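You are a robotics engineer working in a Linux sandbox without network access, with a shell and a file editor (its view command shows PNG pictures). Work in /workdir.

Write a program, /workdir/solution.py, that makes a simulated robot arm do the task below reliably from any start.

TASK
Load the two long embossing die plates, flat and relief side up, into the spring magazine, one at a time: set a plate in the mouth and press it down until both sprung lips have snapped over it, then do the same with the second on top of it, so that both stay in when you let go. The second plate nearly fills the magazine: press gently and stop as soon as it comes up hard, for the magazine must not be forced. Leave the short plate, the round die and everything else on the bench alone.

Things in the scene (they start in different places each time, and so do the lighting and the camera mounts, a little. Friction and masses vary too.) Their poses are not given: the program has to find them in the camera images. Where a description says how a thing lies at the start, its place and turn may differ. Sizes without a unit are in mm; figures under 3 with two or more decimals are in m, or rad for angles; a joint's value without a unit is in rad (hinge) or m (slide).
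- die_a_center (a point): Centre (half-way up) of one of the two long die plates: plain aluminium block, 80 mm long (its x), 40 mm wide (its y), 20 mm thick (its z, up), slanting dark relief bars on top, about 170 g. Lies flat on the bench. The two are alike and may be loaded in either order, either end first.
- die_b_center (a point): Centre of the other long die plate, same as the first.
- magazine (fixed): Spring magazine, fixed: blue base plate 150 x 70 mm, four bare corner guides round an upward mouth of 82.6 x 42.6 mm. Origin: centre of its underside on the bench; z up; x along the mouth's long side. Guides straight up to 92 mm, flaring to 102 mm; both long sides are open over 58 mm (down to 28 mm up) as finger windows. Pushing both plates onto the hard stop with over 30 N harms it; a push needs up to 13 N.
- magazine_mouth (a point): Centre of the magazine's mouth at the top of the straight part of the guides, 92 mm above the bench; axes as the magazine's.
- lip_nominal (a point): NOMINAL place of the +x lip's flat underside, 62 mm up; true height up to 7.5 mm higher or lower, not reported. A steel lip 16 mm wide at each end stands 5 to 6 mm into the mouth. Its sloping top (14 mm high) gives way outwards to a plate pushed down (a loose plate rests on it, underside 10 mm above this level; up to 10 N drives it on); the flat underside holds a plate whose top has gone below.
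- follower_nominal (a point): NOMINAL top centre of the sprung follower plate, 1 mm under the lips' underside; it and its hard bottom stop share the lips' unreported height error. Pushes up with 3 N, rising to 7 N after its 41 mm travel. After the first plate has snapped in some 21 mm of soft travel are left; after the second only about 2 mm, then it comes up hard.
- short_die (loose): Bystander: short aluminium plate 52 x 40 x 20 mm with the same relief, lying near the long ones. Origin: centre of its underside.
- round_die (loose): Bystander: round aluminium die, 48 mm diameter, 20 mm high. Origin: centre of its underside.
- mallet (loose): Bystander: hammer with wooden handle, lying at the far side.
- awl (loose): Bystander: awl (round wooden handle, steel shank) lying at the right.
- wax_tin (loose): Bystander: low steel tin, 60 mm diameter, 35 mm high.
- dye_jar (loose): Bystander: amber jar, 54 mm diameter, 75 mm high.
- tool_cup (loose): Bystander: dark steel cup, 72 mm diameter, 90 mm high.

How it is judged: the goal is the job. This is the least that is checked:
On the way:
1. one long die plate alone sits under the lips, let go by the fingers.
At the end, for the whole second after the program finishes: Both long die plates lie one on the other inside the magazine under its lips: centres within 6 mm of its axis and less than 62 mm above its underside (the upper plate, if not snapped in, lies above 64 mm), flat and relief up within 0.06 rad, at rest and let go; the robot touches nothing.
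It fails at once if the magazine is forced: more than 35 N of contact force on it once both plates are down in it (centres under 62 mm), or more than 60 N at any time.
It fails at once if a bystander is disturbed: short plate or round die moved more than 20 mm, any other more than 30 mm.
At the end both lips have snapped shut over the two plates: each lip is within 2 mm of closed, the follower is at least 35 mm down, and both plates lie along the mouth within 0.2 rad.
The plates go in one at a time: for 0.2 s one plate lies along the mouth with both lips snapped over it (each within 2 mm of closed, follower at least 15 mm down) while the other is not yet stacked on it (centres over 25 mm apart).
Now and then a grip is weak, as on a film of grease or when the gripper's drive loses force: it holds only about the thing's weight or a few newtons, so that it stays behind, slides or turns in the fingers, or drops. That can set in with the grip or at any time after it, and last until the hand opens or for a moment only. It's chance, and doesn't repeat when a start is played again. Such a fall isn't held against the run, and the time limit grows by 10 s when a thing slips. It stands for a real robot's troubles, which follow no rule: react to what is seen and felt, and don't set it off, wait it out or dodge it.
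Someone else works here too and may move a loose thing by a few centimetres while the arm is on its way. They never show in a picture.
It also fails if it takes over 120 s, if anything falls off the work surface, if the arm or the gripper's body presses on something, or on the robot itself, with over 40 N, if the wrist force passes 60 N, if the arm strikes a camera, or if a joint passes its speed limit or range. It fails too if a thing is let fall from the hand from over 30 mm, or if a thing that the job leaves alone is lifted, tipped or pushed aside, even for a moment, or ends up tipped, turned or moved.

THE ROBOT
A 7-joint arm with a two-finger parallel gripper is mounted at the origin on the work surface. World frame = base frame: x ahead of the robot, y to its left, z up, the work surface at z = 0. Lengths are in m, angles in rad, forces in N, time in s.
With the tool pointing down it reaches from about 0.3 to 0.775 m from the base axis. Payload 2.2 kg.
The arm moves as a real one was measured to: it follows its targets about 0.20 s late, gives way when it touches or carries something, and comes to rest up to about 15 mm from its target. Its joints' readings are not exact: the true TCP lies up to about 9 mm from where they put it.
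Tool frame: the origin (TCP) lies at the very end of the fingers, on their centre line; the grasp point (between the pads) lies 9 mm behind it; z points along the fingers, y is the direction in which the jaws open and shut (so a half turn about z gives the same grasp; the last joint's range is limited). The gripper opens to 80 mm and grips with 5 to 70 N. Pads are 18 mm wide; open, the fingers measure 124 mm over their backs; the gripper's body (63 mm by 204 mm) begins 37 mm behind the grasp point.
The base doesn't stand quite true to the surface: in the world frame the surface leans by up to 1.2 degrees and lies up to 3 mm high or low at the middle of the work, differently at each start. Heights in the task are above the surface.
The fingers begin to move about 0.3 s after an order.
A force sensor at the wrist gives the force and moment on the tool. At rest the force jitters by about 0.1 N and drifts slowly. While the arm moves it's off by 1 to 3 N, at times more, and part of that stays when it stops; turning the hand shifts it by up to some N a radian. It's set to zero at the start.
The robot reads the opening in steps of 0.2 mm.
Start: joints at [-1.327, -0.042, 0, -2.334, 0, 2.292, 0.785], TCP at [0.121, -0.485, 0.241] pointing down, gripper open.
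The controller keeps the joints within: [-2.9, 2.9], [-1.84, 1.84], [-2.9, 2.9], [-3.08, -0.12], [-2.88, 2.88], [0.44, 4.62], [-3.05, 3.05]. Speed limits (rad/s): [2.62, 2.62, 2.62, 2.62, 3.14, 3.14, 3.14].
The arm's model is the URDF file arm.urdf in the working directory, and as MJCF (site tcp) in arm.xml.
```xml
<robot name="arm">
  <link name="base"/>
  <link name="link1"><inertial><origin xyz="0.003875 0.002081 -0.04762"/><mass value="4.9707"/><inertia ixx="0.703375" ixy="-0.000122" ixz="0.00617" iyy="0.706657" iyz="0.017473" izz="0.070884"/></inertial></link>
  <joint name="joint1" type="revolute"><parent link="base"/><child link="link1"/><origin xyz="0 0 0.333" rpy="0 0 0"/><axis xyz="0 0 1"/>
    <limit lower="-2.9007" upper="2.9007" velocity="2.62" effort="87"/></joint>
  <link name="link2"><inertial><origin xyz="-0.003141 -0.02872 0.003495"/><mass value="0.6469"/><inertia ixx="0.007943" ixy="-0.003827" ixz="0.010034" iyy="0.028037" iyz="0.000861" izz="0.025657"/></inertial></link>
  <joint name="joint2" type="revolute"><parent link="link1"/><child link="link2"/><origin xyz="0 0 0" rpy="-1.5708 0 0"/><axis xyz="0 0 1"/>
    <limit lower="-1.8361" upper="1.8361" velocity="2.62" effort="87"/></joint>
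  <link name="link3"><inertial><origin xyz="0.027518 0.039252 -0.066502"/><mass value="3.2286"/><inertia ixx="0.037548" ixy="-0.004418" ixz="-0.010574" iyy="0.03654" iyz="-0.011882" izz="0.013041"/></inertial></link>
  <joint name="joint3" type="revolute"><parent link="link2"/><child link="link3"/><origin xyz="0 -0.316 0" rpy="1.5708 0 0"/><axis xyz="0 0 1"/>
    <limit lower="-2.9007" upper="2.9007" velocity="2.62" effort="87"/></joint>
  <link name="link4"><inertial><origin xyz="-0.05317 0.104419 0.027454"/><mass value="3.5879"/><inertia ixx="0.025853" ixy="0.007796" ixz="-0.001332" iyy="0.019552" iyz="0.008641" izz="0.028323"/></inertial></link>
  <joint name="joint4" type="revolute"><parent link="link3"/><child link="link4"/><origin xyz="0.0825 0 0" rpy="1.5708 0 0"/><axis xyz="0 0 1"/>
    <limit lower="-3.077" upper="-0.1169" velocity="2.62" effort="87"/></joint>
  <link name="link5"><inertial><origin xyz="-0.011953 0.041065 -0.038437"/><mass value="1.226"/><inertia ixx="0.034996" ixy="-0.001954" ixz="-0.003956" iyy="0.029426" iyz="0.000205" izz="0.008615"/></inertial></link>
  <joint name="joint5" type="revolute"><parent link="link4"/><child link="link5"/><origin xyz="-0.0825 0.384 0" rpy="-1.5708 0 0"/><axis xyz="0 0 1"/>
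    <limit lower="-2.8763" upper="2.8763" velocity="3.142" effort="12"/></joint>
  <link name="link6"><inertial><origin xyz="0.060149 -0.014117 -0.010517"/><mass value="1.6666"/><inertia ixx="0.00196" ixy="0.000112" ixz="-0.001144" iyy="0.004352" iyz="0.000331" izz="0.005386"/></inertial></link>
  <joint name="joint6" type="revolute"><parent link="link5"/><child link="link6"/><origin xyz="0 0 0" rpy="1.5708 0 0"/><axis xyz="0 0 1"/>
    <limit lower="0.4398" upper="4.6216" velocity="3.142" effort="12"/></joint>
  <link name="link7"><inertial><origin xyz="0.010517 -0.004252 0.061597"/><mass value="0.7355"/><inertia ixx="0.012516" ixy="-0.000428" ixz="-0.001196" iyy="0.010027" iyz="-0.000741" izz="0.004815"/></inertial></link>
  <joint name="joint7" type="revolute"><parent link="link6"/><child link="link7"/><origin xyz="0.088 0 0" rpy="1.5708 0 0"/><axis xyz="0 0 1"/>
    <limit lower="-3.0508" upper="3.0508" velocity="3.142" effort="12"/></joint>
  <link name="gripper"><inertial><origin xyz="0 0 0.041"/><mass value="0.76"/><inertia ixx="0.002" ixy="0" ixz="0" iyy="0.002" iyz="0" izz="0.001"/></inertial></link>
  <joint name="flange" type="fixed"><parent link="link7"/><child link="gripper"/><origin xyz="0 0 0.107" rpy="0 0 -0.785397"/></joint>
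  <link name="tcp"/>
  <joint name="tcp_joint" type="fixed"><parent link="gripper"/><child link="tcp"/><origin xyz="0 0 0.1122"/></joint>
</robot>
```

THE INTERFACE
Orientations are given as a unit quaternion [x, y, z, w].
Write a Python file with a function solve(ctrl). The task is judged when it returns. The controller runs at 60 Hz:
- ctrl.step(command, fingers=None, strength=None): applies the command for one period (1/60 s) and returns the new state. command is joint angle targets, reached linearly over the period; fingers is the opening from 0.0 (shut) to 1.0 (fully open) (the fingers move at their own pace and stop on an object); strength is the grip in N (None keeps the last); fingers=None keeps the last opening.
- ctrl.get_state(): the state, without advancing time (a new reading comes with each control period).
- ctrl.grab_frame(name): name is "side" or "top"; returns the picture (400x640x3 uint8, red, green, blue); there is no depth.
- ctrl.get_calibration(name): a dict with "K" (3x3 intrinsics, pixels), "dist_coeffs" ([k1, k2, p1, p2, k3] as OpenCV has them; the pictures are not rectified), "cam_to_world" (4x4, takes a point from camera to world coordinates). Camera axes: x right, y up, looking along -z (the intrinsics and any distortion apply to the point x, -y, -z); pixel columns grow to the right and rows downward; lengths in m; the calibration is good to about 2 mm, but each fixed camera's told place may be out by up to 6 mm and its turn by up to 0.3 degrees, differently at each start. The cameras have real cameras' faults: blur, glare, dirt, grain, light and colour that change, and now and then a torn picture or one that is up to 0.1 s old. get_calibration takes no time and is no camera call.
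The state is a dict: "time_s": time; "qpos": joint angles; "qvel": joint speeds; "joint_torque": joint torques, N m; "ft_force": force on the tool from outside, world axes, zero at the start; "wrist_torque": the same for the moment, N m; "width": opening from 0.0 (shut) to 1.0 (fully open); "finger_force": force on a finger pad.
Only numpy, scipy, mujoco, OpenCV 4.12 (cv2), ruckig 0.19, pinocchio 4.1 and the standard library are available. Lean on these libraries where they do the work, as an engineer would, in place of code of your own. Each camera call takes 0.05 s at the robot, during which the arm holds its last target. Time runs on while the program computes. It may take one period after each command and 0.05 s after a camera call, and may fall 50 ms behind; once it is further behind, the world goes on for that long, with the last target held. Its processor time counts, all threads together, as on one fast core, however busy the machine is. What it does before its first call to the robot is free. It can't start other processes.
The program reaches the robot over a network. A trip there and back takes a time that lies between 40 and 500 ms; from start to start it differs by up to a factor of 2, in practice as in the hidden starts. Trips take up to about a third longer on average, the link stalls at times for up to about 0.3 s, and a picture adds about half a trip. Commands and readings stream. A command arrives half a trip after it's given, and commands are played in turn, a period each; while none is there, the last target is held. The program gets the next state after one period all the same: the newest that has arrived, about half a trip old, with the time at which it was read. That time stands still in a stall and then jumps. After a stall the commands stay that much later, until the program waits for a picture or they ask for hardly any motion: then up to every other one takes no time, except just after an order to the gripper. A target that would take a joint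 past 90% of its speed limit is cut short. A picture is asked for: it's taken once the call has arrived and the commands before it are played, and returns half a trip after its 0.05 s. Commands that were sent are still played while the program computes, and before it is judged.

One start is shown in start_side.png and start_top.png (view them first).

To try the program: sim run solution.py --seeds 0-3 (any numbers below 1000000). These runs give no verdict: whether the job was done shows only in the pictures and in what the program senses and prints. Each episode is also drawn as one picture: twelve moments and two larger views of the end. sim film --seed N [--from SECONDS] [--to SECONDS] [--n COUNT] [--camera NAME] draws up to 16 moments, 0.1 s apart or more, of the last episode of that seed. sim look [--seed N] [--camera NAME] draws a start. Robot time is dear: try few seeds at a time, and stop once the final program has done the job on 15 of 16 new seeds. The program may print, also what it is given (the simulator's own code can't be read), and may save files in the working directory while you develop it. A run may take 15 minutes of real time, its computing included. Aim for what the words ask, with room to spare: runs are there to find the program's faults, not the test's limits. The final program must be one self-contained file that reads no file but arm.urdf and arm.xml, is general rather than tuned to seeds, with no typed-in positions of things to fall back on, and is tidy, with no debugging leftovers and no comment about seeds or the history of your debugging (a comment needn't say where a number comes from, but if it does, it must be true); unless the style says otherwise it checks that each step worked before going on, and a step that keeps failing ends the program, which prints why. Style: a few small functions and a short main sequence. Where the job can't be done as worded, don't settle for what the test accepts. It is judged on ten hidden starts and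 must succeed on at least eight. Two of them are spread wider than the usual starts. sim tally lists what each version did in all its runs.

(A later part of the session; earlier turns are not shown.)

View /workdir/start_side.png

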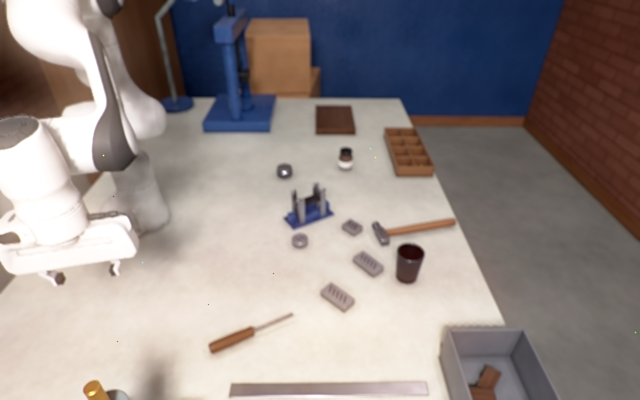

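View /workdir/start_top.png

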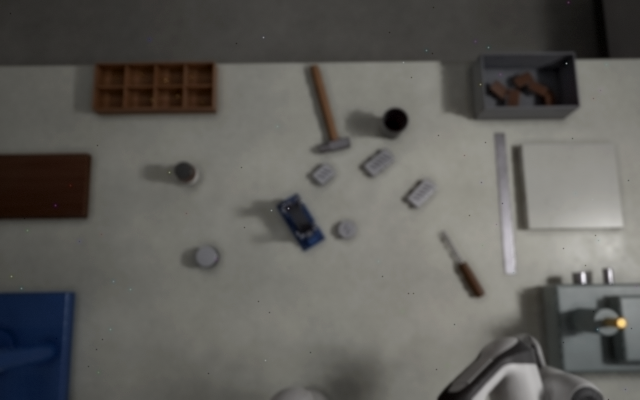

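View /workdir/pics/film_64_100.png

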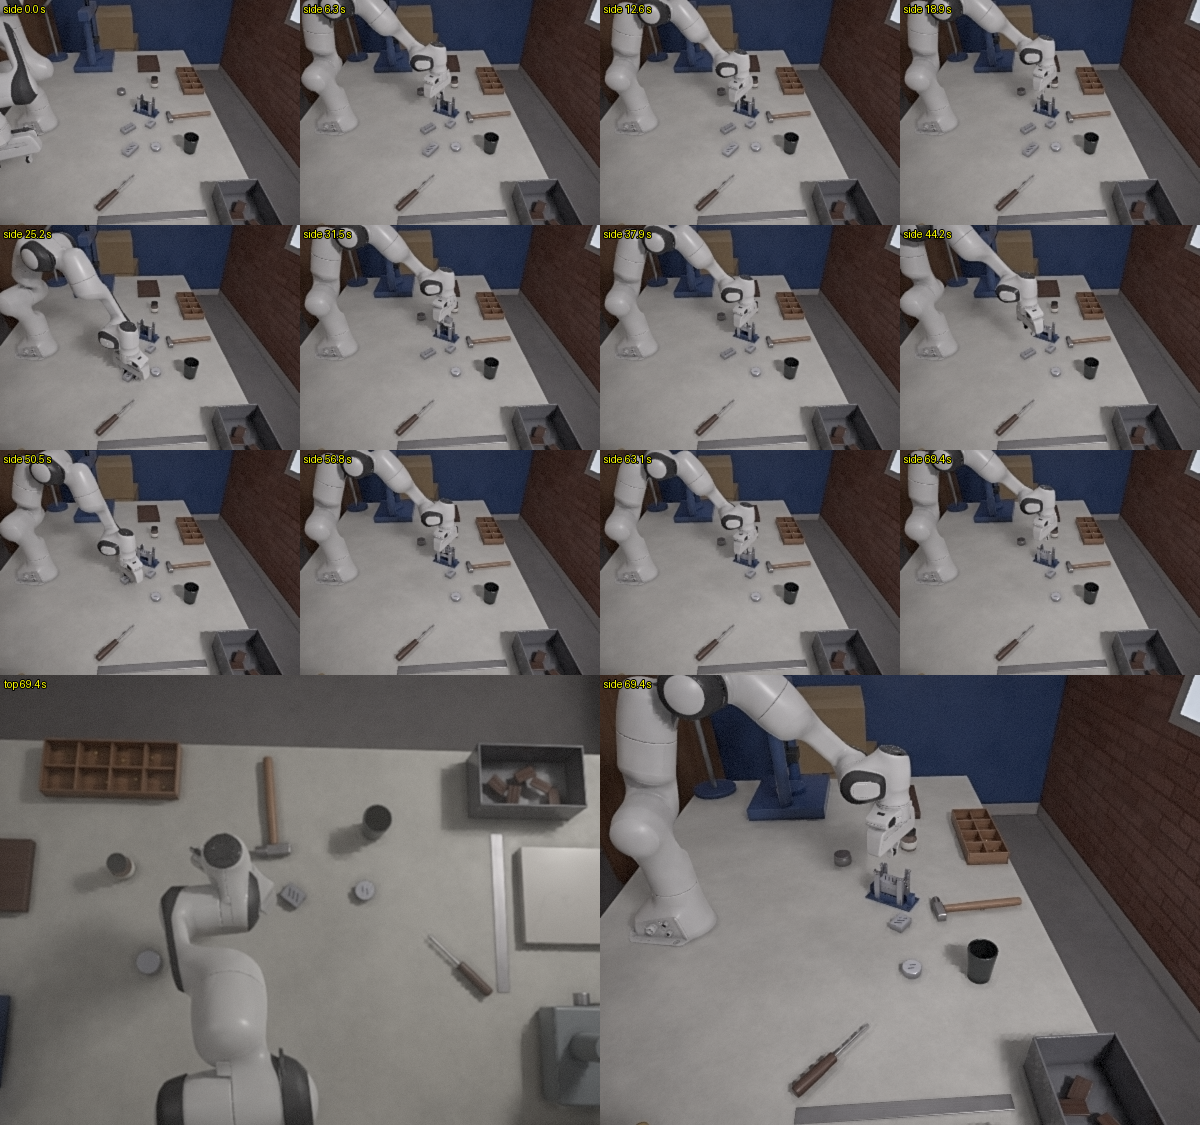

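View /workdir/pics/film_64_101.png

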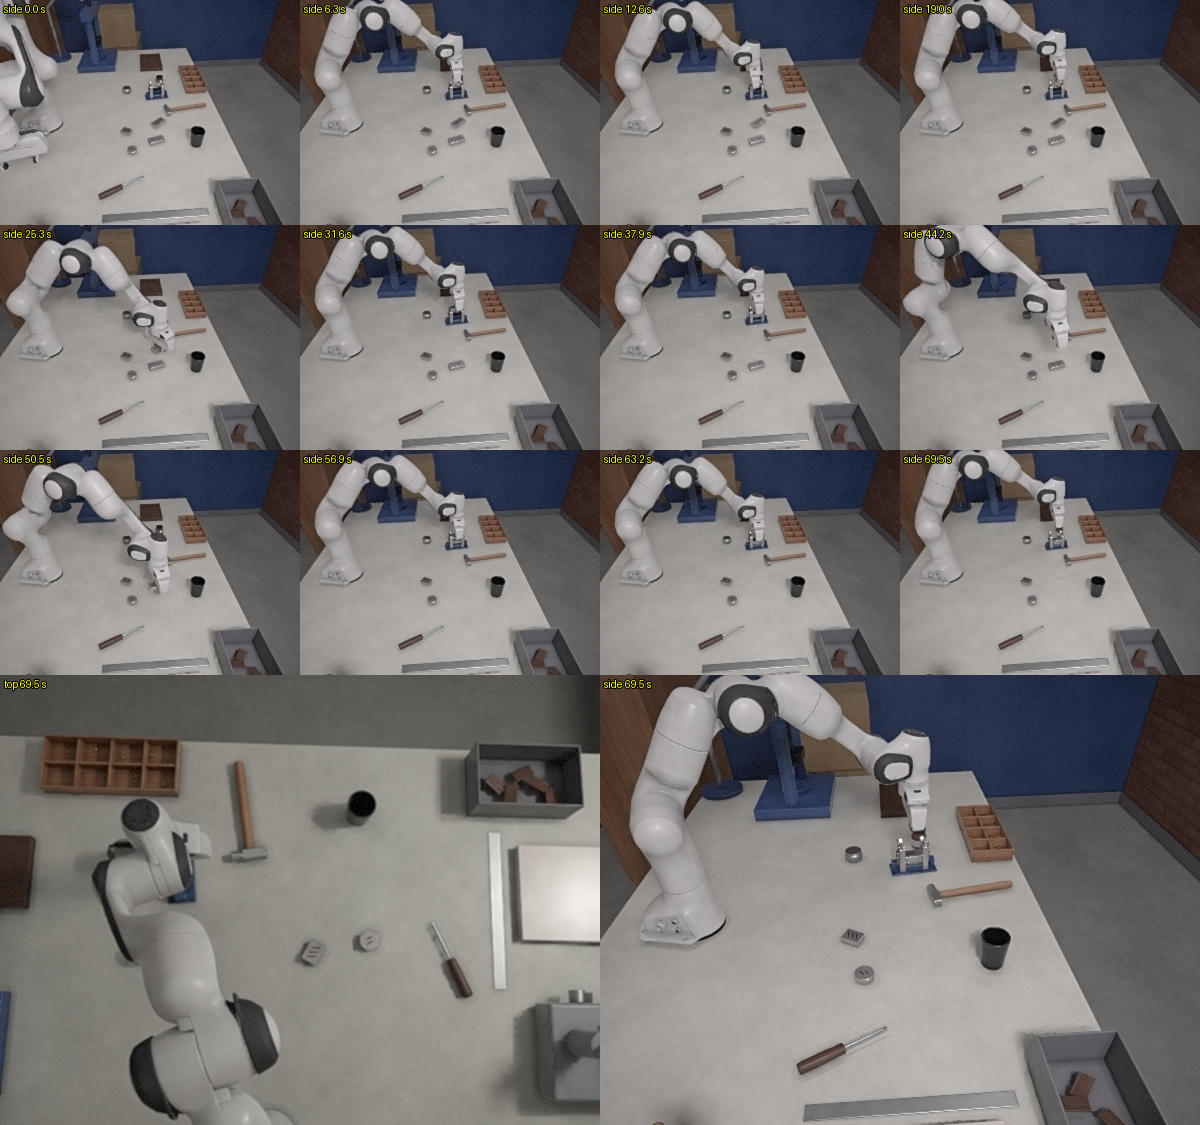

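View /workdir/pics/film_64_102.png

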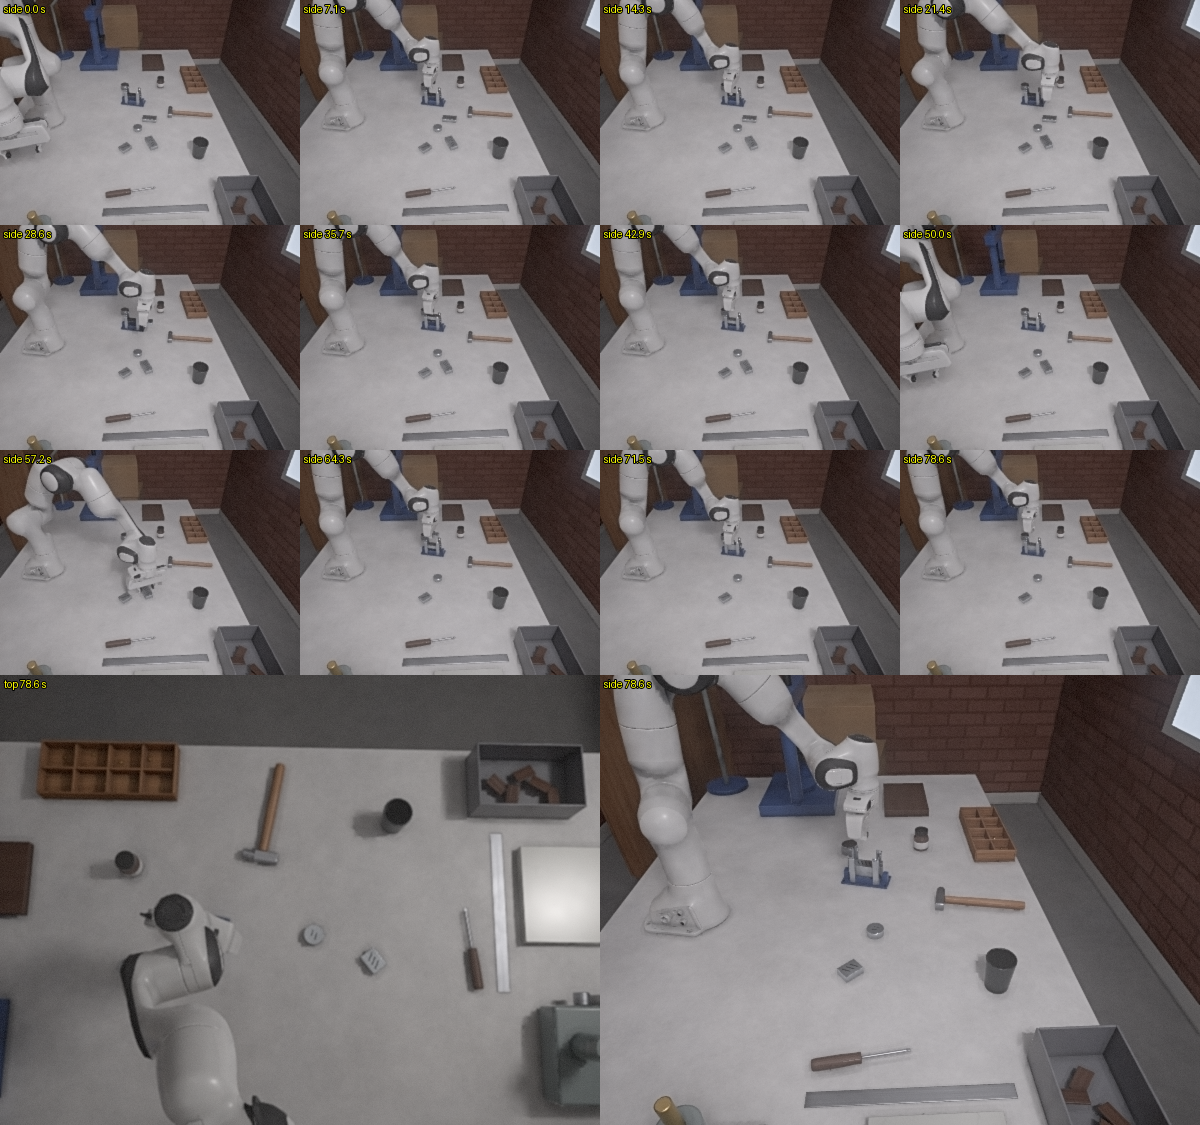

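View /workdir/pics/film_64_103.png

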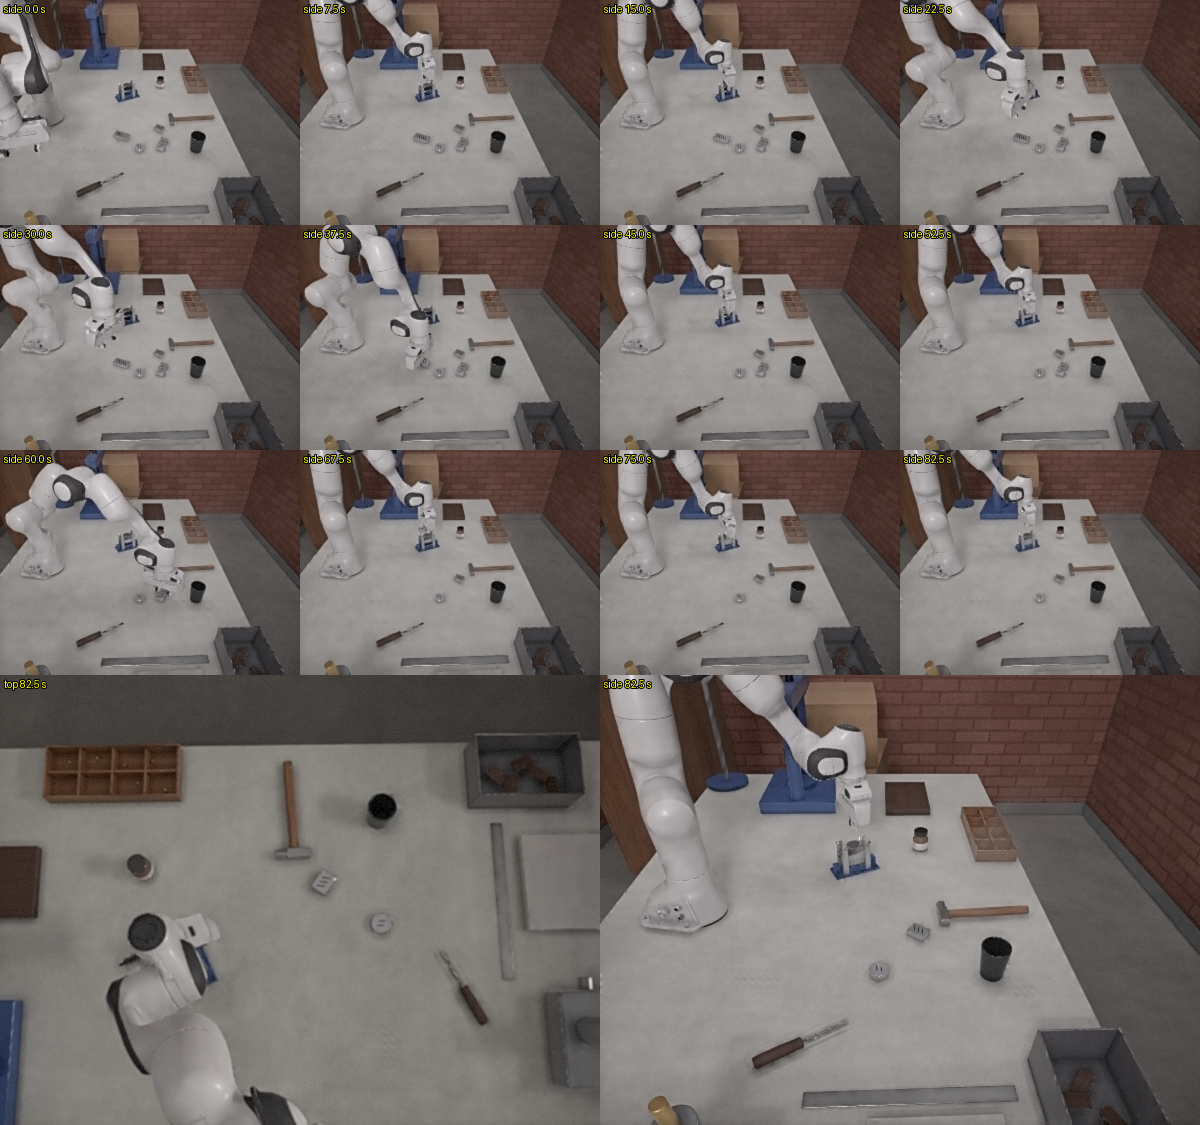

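```bash
cd /workdir && sim run solution.py --seeds 104-107; sim tally | tail -2
```

```text
seed 104: ran (70.25 s, 2.07 s of it while the program computed)
  peaks (forces smoothed over 0.04 s; joint_speed as a share of its limit): {'wrist_N': 18.56, 'joint_speed': 0.48}
  printed:
    A plate is under the lips, its top 62 mm above the bench.
    A plate is under the lips, its top 63 mm above the bench.
    Both plates are loaded.
seed 105: ran (82.37 s, 3.52 s of it while the program computed)
  peaks (forces smoothed over 0.04 s; joint_speed as a share of its limit): {'wrist_N': 19.32, 'joint_speed': 0.48}; upsets: ['die_a was moved 29 mm at 5.6 s']
  printed:
    The plate seems to have moved.
    A plate is under the lips, its top 57 mm above the bench.
    A plate is under the lips, its top 61 mm above the bench.
    Both plates are loaded.
seed 106: ran (67.75 s, 2.11 s of it while the program computed)
  peaks (forces smoothed over 0.04 s; joint_speed as a share of its limit): {'wrist_N': 19.0, 'joint_speed': 0.38}
  printed:
    A plate is under the lips, its top 69 mm above the bench.
    A plate is under the lips, its top 70 mm above the bench.
    Both plates are loaded.
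seed 107: ran (86.01 s, 3.12 s of it while the program computed)
  peaks (forces smoothed over 0.04 s; joint_speed as a share of its limit): {'wrist_N': 17.95, 'joint_speed': 0.39}
  printed:
    A plate is under the lips, its top 63 mm above the bench.
    Sliding the plate to where it can be gripped.
    A plate is under the lips, its top 62 mm above the bench.
    Both plates are loaded.
seed 104 drawn, picture: /workdir/pics/film_68_104.png
seed 105 drawn, picture: /workdir/pics/film_68_105.png
seed 106 drawn, picture: /workdir/pics/film_68_106.png
seed 107 drawn, picture: /workdir/pics/film_68_107.png
4 run
version 10, dev.py: 1 runs, on seeds 11; peak wrist force 21 N, highest fall 18 mm, largest shift of a thing to be left alone 0 mm
version 11, solution.py as it stands: 8 runs, on seeds 100-107; peak wrist force 20 N, highest fall 0 mm, largest shift of a thing to be left alone 0 mm
```

```bash
cd /workdir && cat > ends.py <<'E'
import sys,glob,cv2,numpy as np
rows=[]
for s in sys.argv[1:]:
    im=cv2.imread(sorted(glob.glob(f'pics/film_*_{s}.png'))[-1])
    a=cv2.resize(im[0:225,0:300],(600,450));b=im[675:,600:];c=cv2.resize(b[120:270,180:380],(600,450),interpolation=cv2.INTER_CUBIC)
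    cv2.putText(a,s,(10,440),0,1,(0,0,255),2);rows.append(np.hstack([a,b,c]))
cv2.imwrite('ends.png',np.vstack(rows))
E
python3 ends.py 104 105 106 107
```

View /workdir/ends.png

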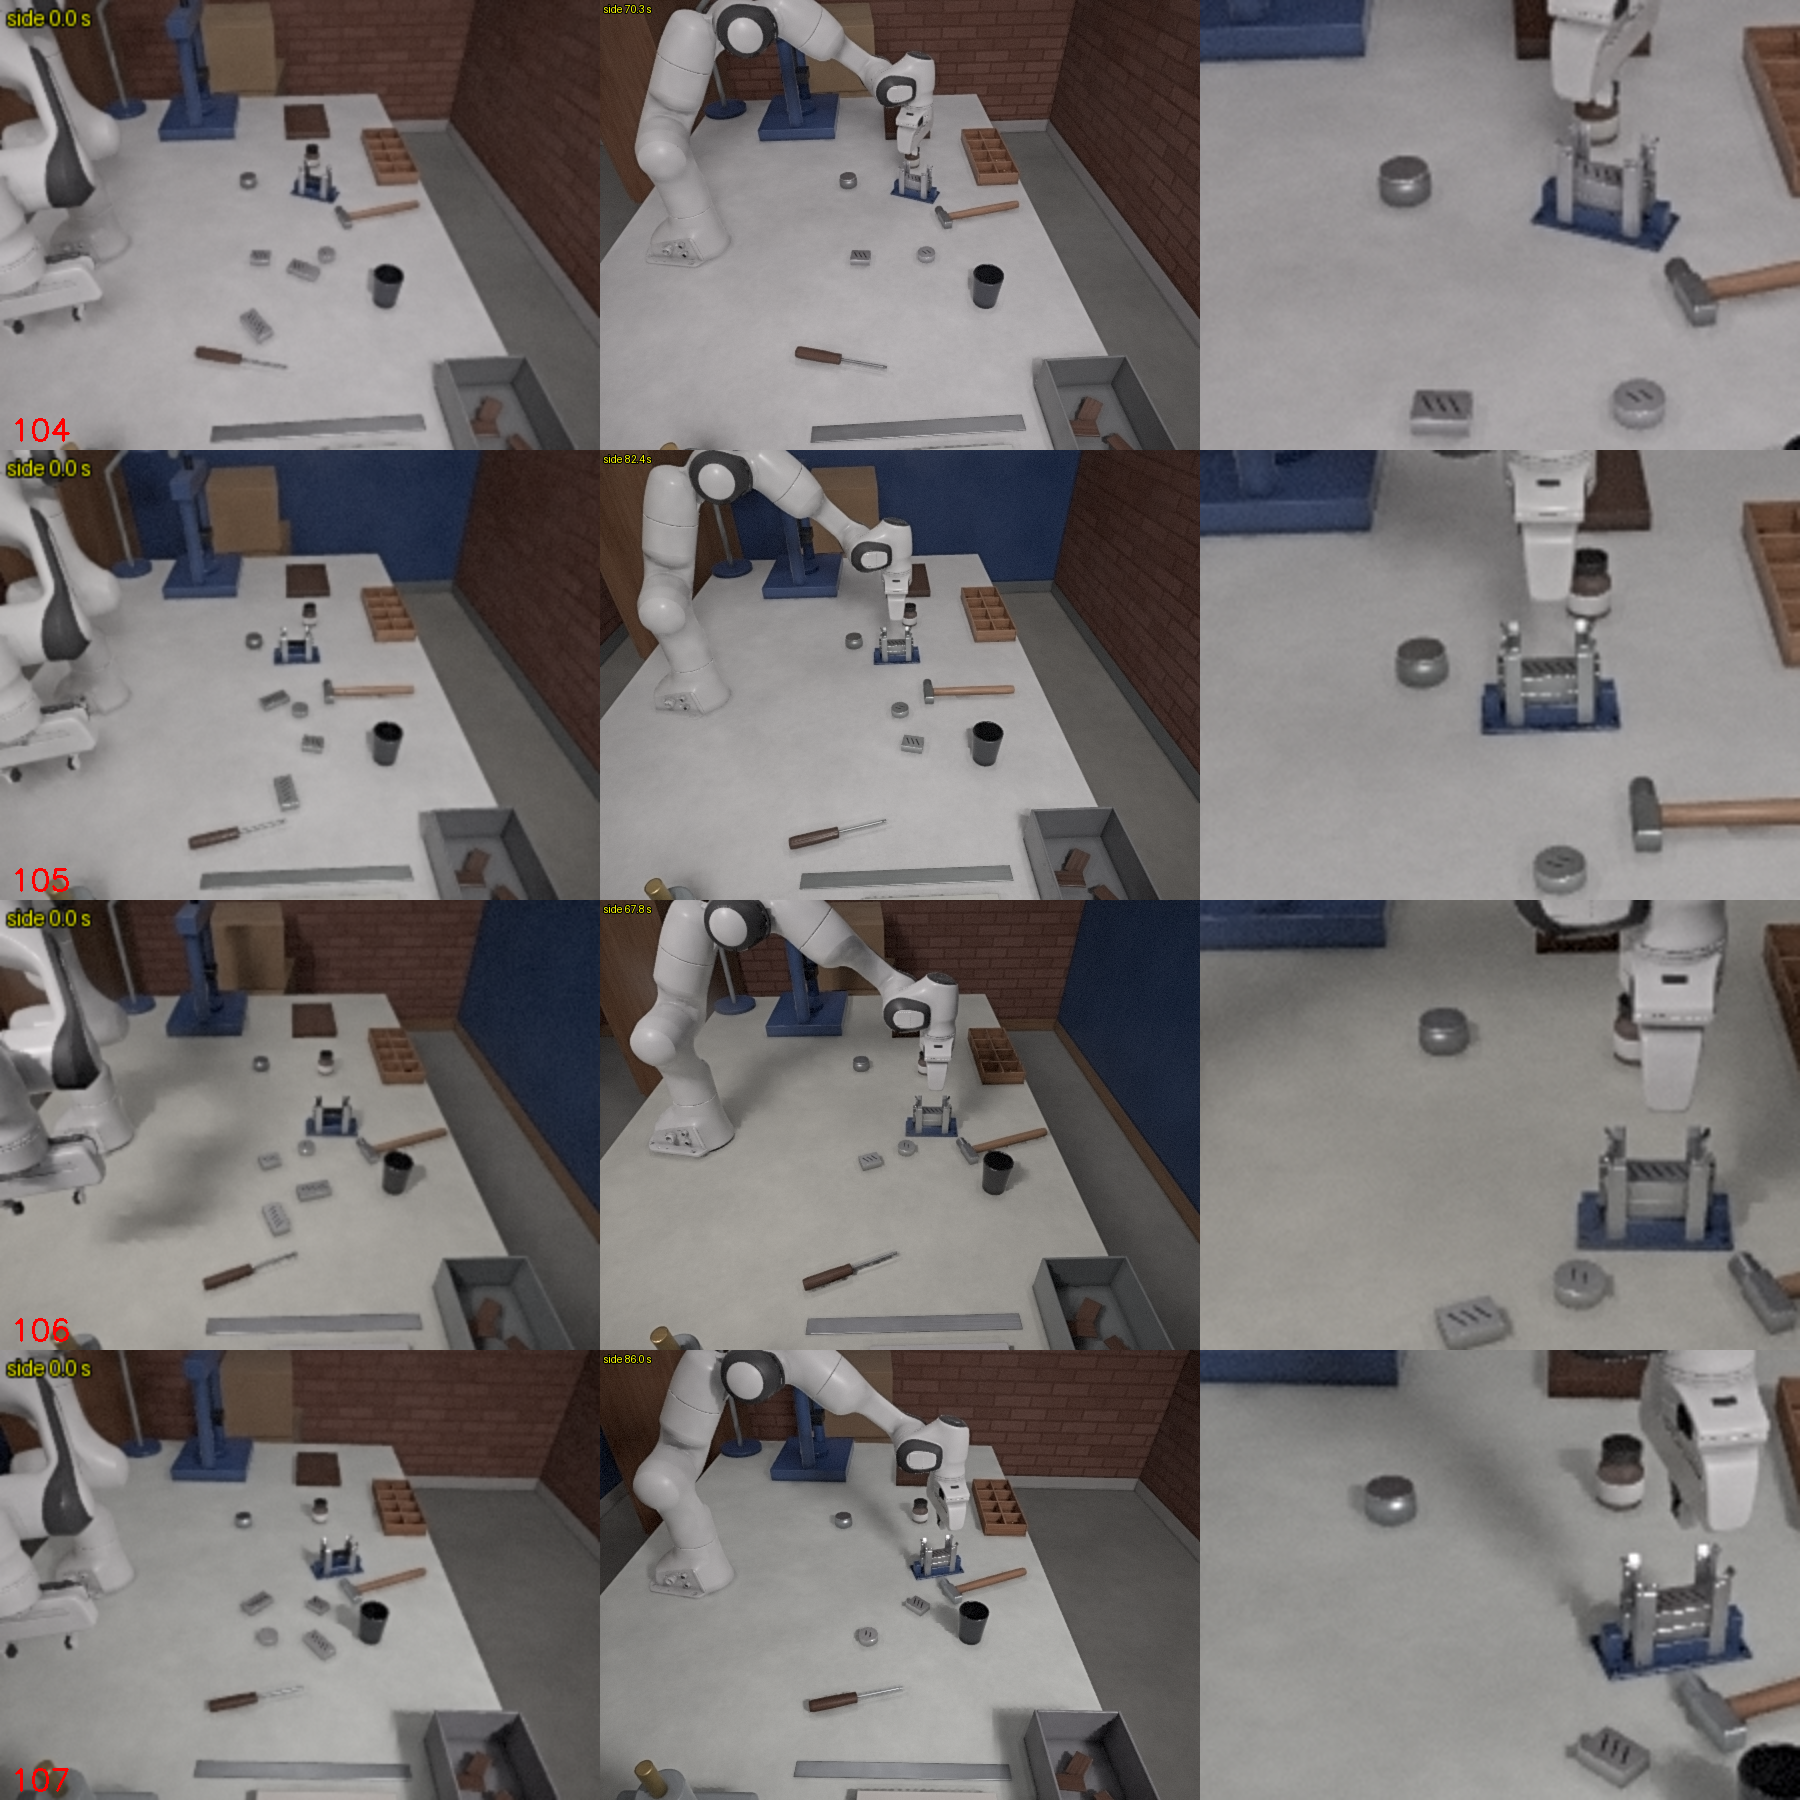

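```bash
cd /workdir && sim run solution.py --seeds 108-111; sim tally | tail -1; python3 ends.py 108 109 110 111
```

View /workdir/ends.png

```text
seed 108: ran (76.49 s, 3.1 s of it while the program computed)
  peaks (forces smoothed over 0.04 s; joint_speed as a share of its limit): {'wrist_N': 18.3, 'joint_speed': 0.47}; upsets: ['die_a was moved 27 mm at 42.5 s']
  printed:
    A plate is under the lips, its top 57 mm above the bench.
    The plate seems to have moved.
    A plate is under the lips, its top 59 mm above the bench.
    Both plates are loaded.
seed 109: ran (72.53 s, 2.06 s of it while the program computed)
  peaks (forces smoothed over 0.04 s; joint_speed as a share of its limit): {'wrist_N': 18.09, 'joint_speed': 0.57}
  printed:
    A plate is under the lips, its top 65 mm above the bench.
    A plate is under the lips, its top 65 mm above the bench.
    Both plates are loaded.
seed 110: ran (71.47 s, 1.99 s of it while the program computed)
  peaks (forces smoothed over 0.04 s; joint_speed as a share of its limit): {'wrist_N': 18.38, 'joint_speed': 0.47}
  printed:
    A plate is under the lips, its top 59 mm above the bench.
    A plate is under the lips, its top 59 mm above the bench.
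    Both plates are loaded.
seed 111: ran (70.79 s, 2.64 s of it while the program computed)
  peaks (forces smoothed over 0.04 s; joint_speed as a share of its limit): {'wrist_N': 17.64, 'joint_speed': 0.55}
  printed:
    A plate is under the lips, its top 66 mm above the bench.
    A plate is under the lips, its top 68 mm above the bench.
    Both plates are loaded.
seed 108 drawn, picture: /workdir/pics/film_72_108.png
seed 109 drawn, picture: /workdir/pics/film_72_109.png
seed 110 drawn, picture: /workdir/pics/film_72_110.png
seed 111 drawn, picture: /workdir/pics/film_72_111.png
4 run
version 11, solution.py as it stands: 12 runs, on seeds 100-111; peak wrist force 20 N, highest fall 0 mm, largest shift of a thing to be left alone 0 mm
```

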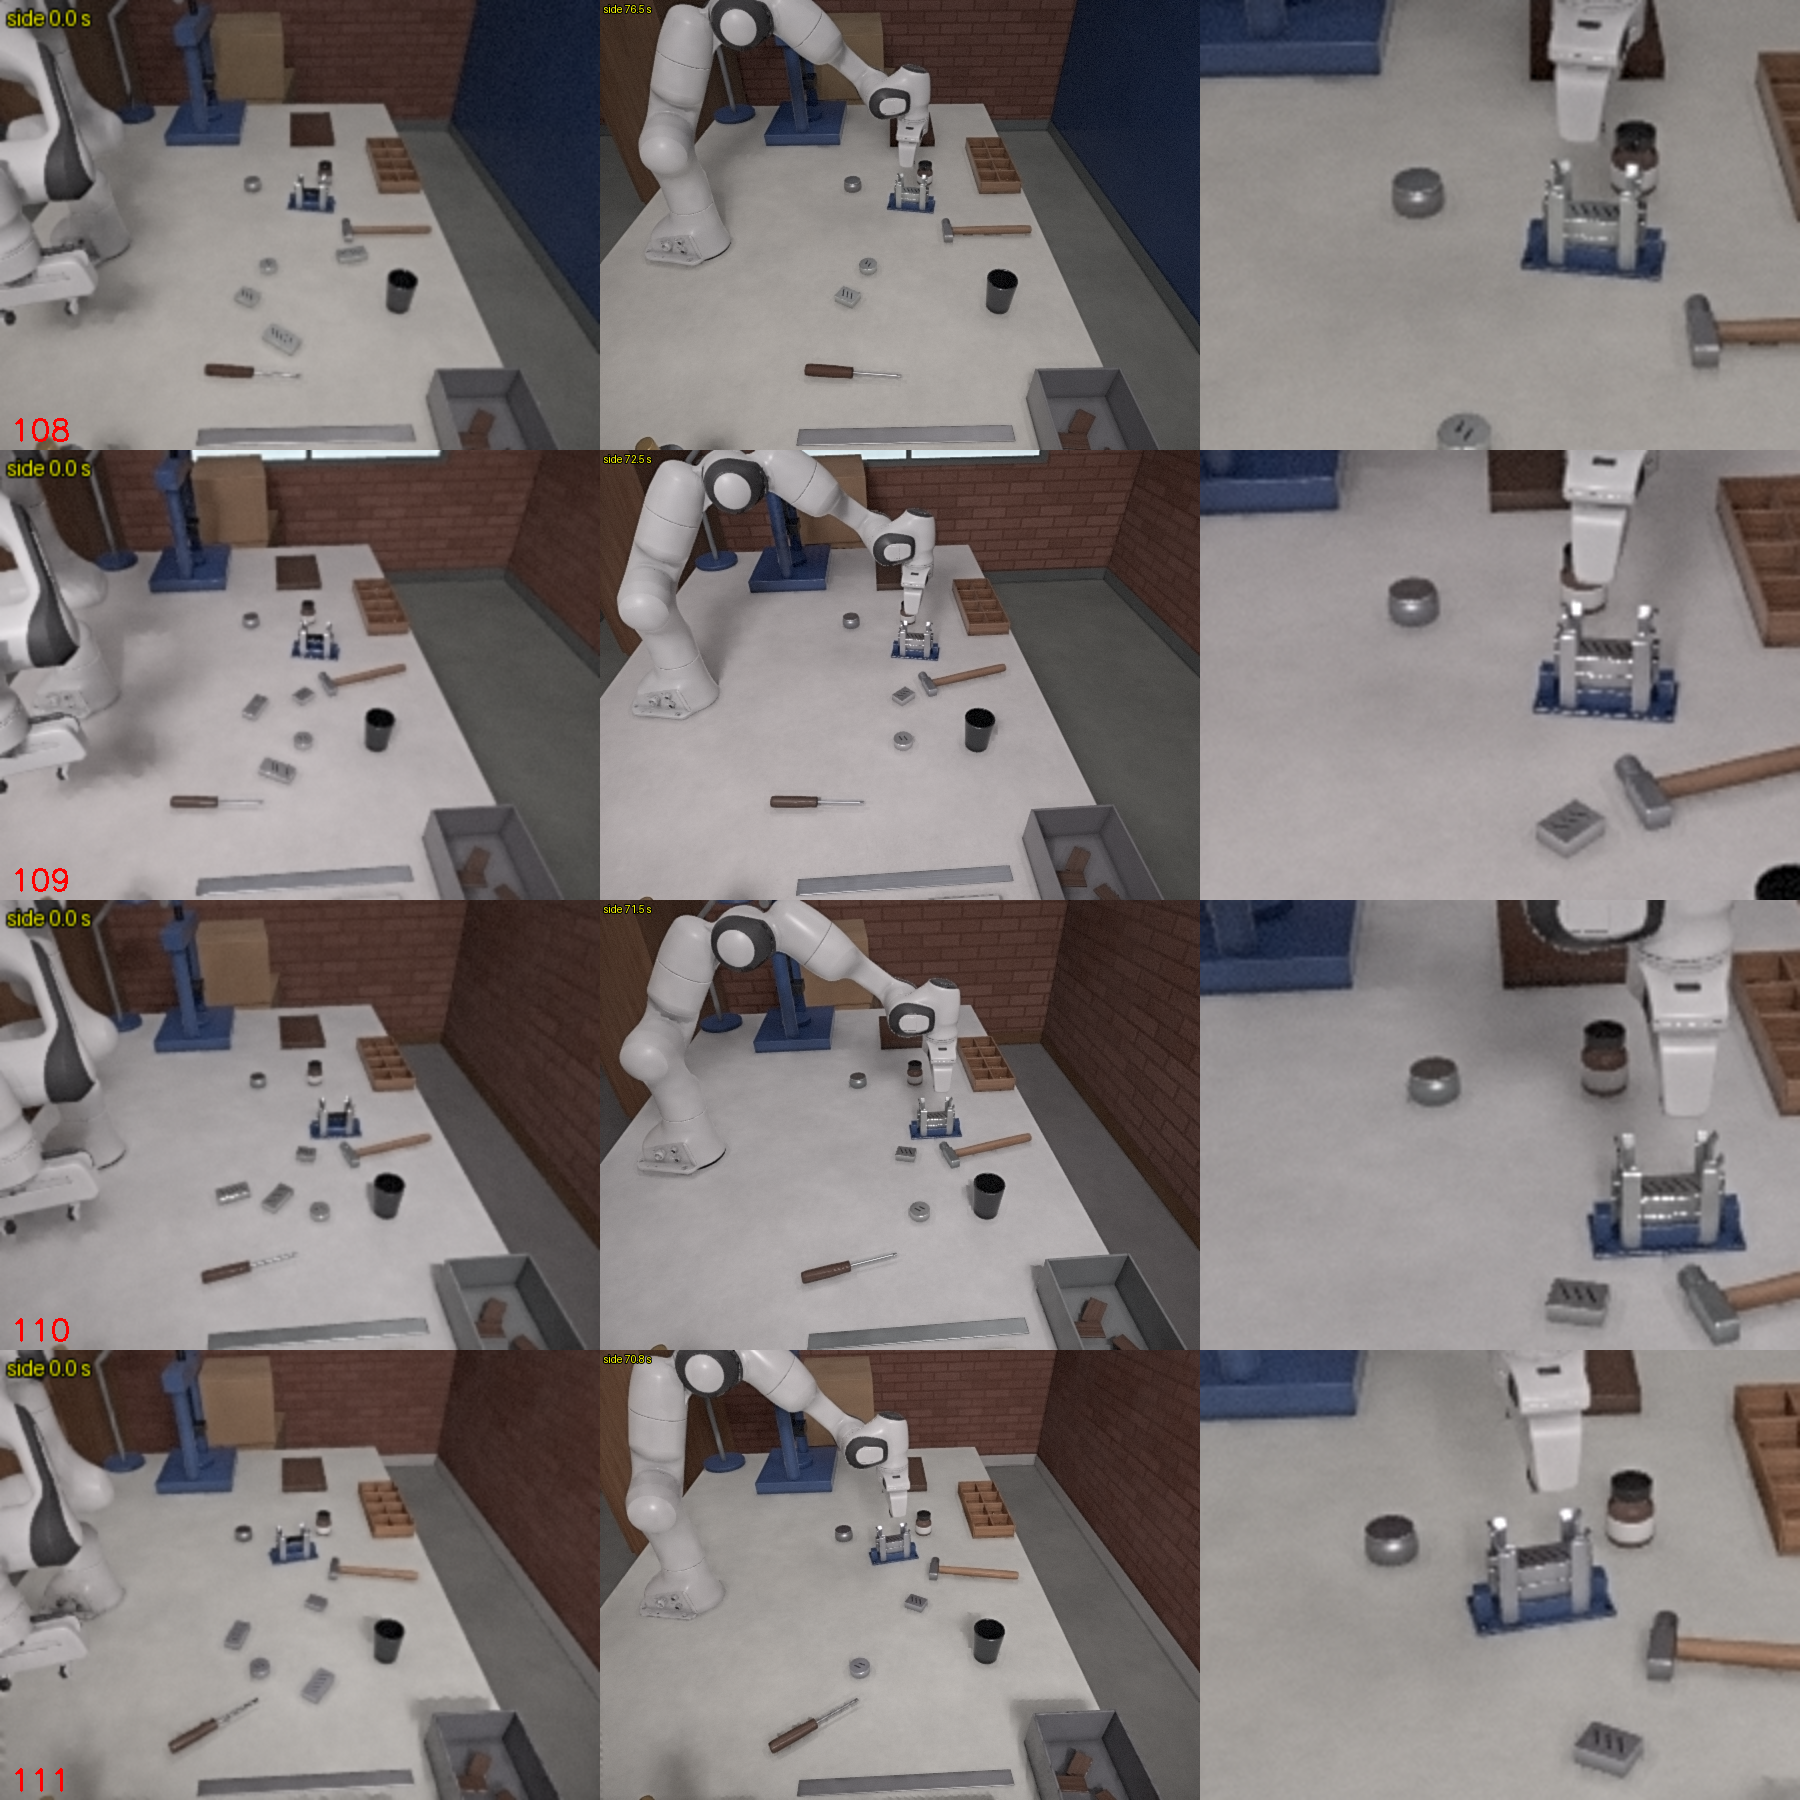

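```bash
cd /workdir && sim run solution.py --seeds 112-115; sim tally | tail -1; python3 ends.py 112 113 114 115
```

View /workdir/ends.png

```text
seed 112: ran (73.93 s, 1.98 s of it while the program computed)
  peaks (forces smoothed over 0.04 s; joint_speed as a share of its limit): {'wrist_N': 19.54, 'joint_speed': 0.6}
  printed:
    A plate is under the lips, its top 55 mm above the bench.
    A plate is under the lips, its top 55 mm above the bench.
    Both plates are loaded.
seed 113: ran (68.47 s, 1.93 s of it while the program computed)
  peaks (forces smoothed over 0.04 s; joint_speed as a share of its limit): {'wrist_N': 20.59, 'joint_speed': 0.61}
  printed:
    A plate is under the lips, its top 61 mm above the bench.
    A plate is under the lips, its top 61 mm above the bench.
    Both plates are loaded.
seed 114: ran (65.24 s, 13.12 s of it while the program computed)
  peaks (forces smoothed over 0.04 s; joint_speed as a share of its limit): {'wrist_N': 8.42, 'joint_speed': 0.52}
  printed:
    A plate is under the lips, its top 64 mm above the bench.
    Stopped: found no plate lying flat that could be gripped.
seed 115: ran (71.08 s, 1.91 s of it while the program computed)
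  peaks (forces smoothed over 0.04 s; joint_speed as a share of its limit): {'wrist_N': 18.09, 'joint_speed': 0.47}
  printed:
    A plate is under the lips, its top 57 mm above the bench.
    A plate is under the lips, its top 57 mm above the bench.
    Both plates are loaded.
seed 112 drawn, picture: /workdir/pics/film_76_112.png
seed 113 drawn, picture: /workdir/pics/film_76_113.png
seed 114 drawn, picture: /workdir/pics/film_76_114.png
seed 115 drawn, picture: /workdir/pics/film_76_115.png
4 run
version 11, solution.py as it stands: 16 runs, on seeds 100-115; peak wrist force 21 N, highest fall 1 mm, largest shift of a thing to be left alone 0 mm
```

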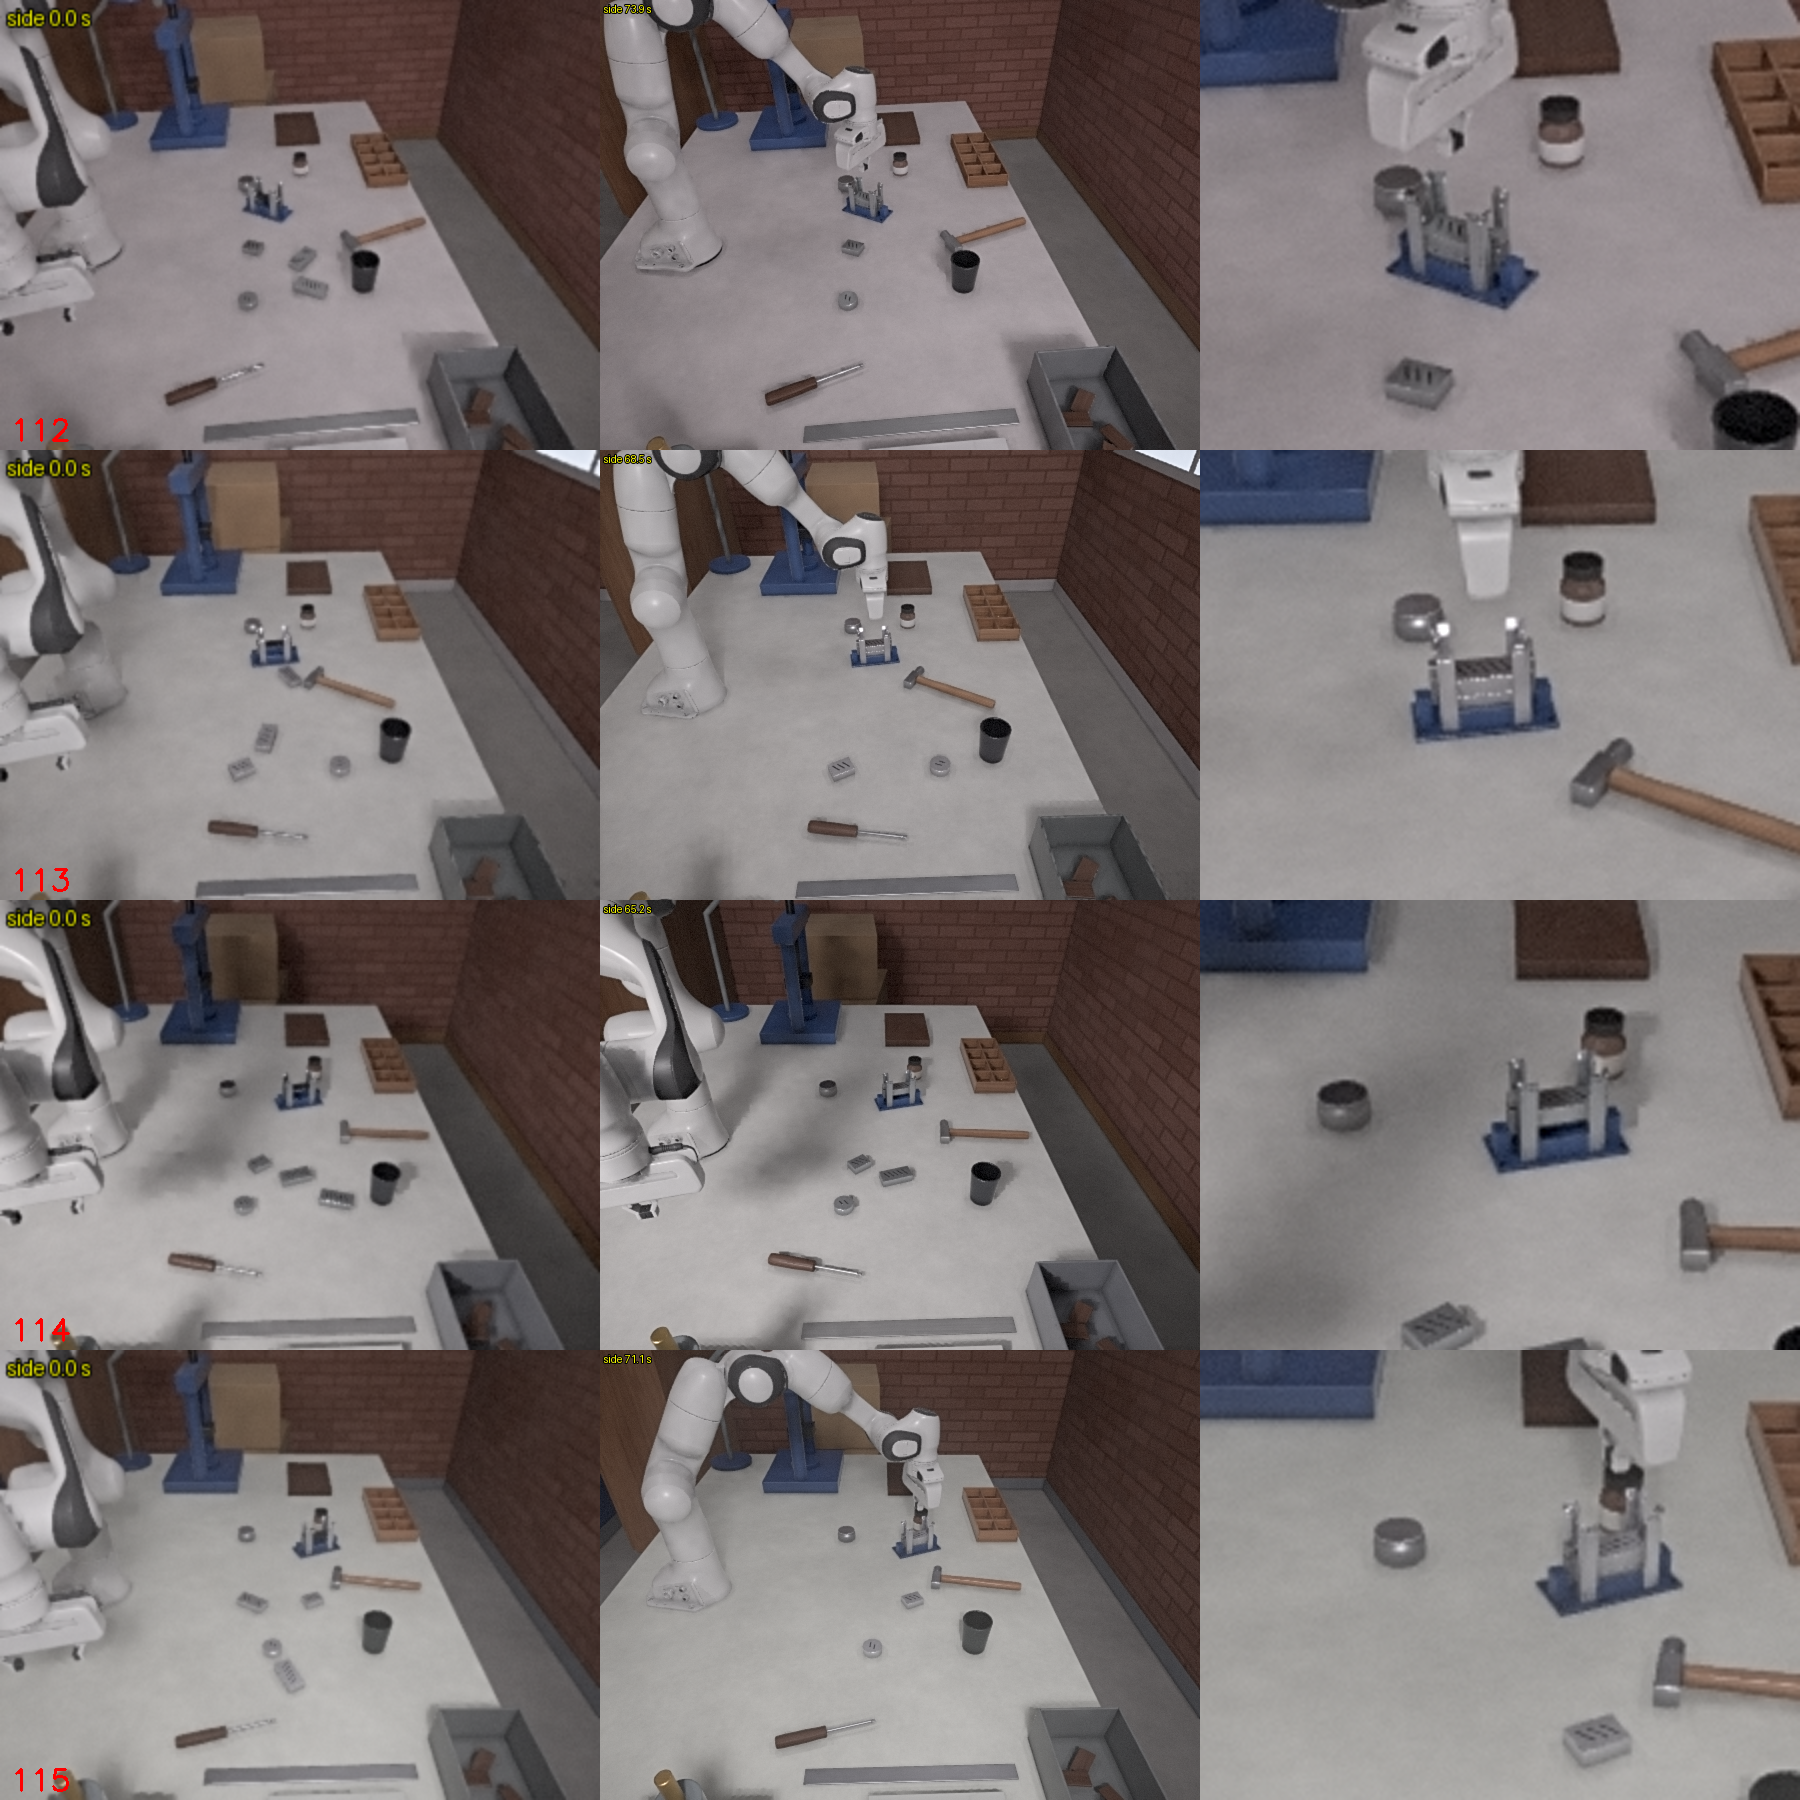

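```bash
cd /workdir && sim look --seed 114 --camera top; python3 -m pyflakes solution.py 2>/dev/null; grep -n "open(\|seed\|debug" solution.py; wc -l solution.py
```

View /workdir/pics/film_76_114.png

```text
picture: /workdir/pics/look_3.png
742 solution.py
```

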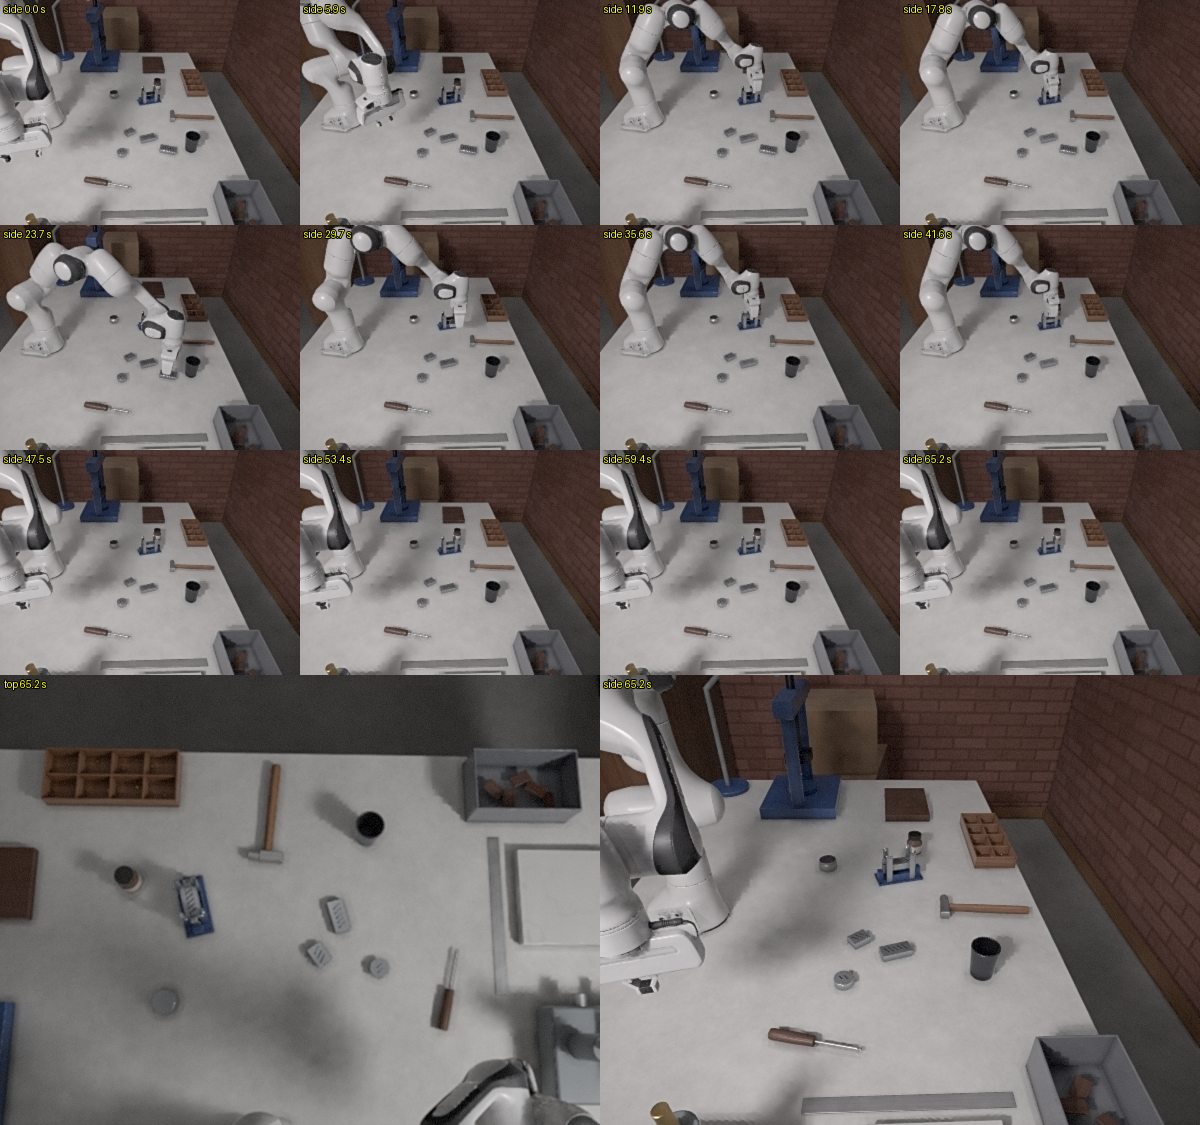

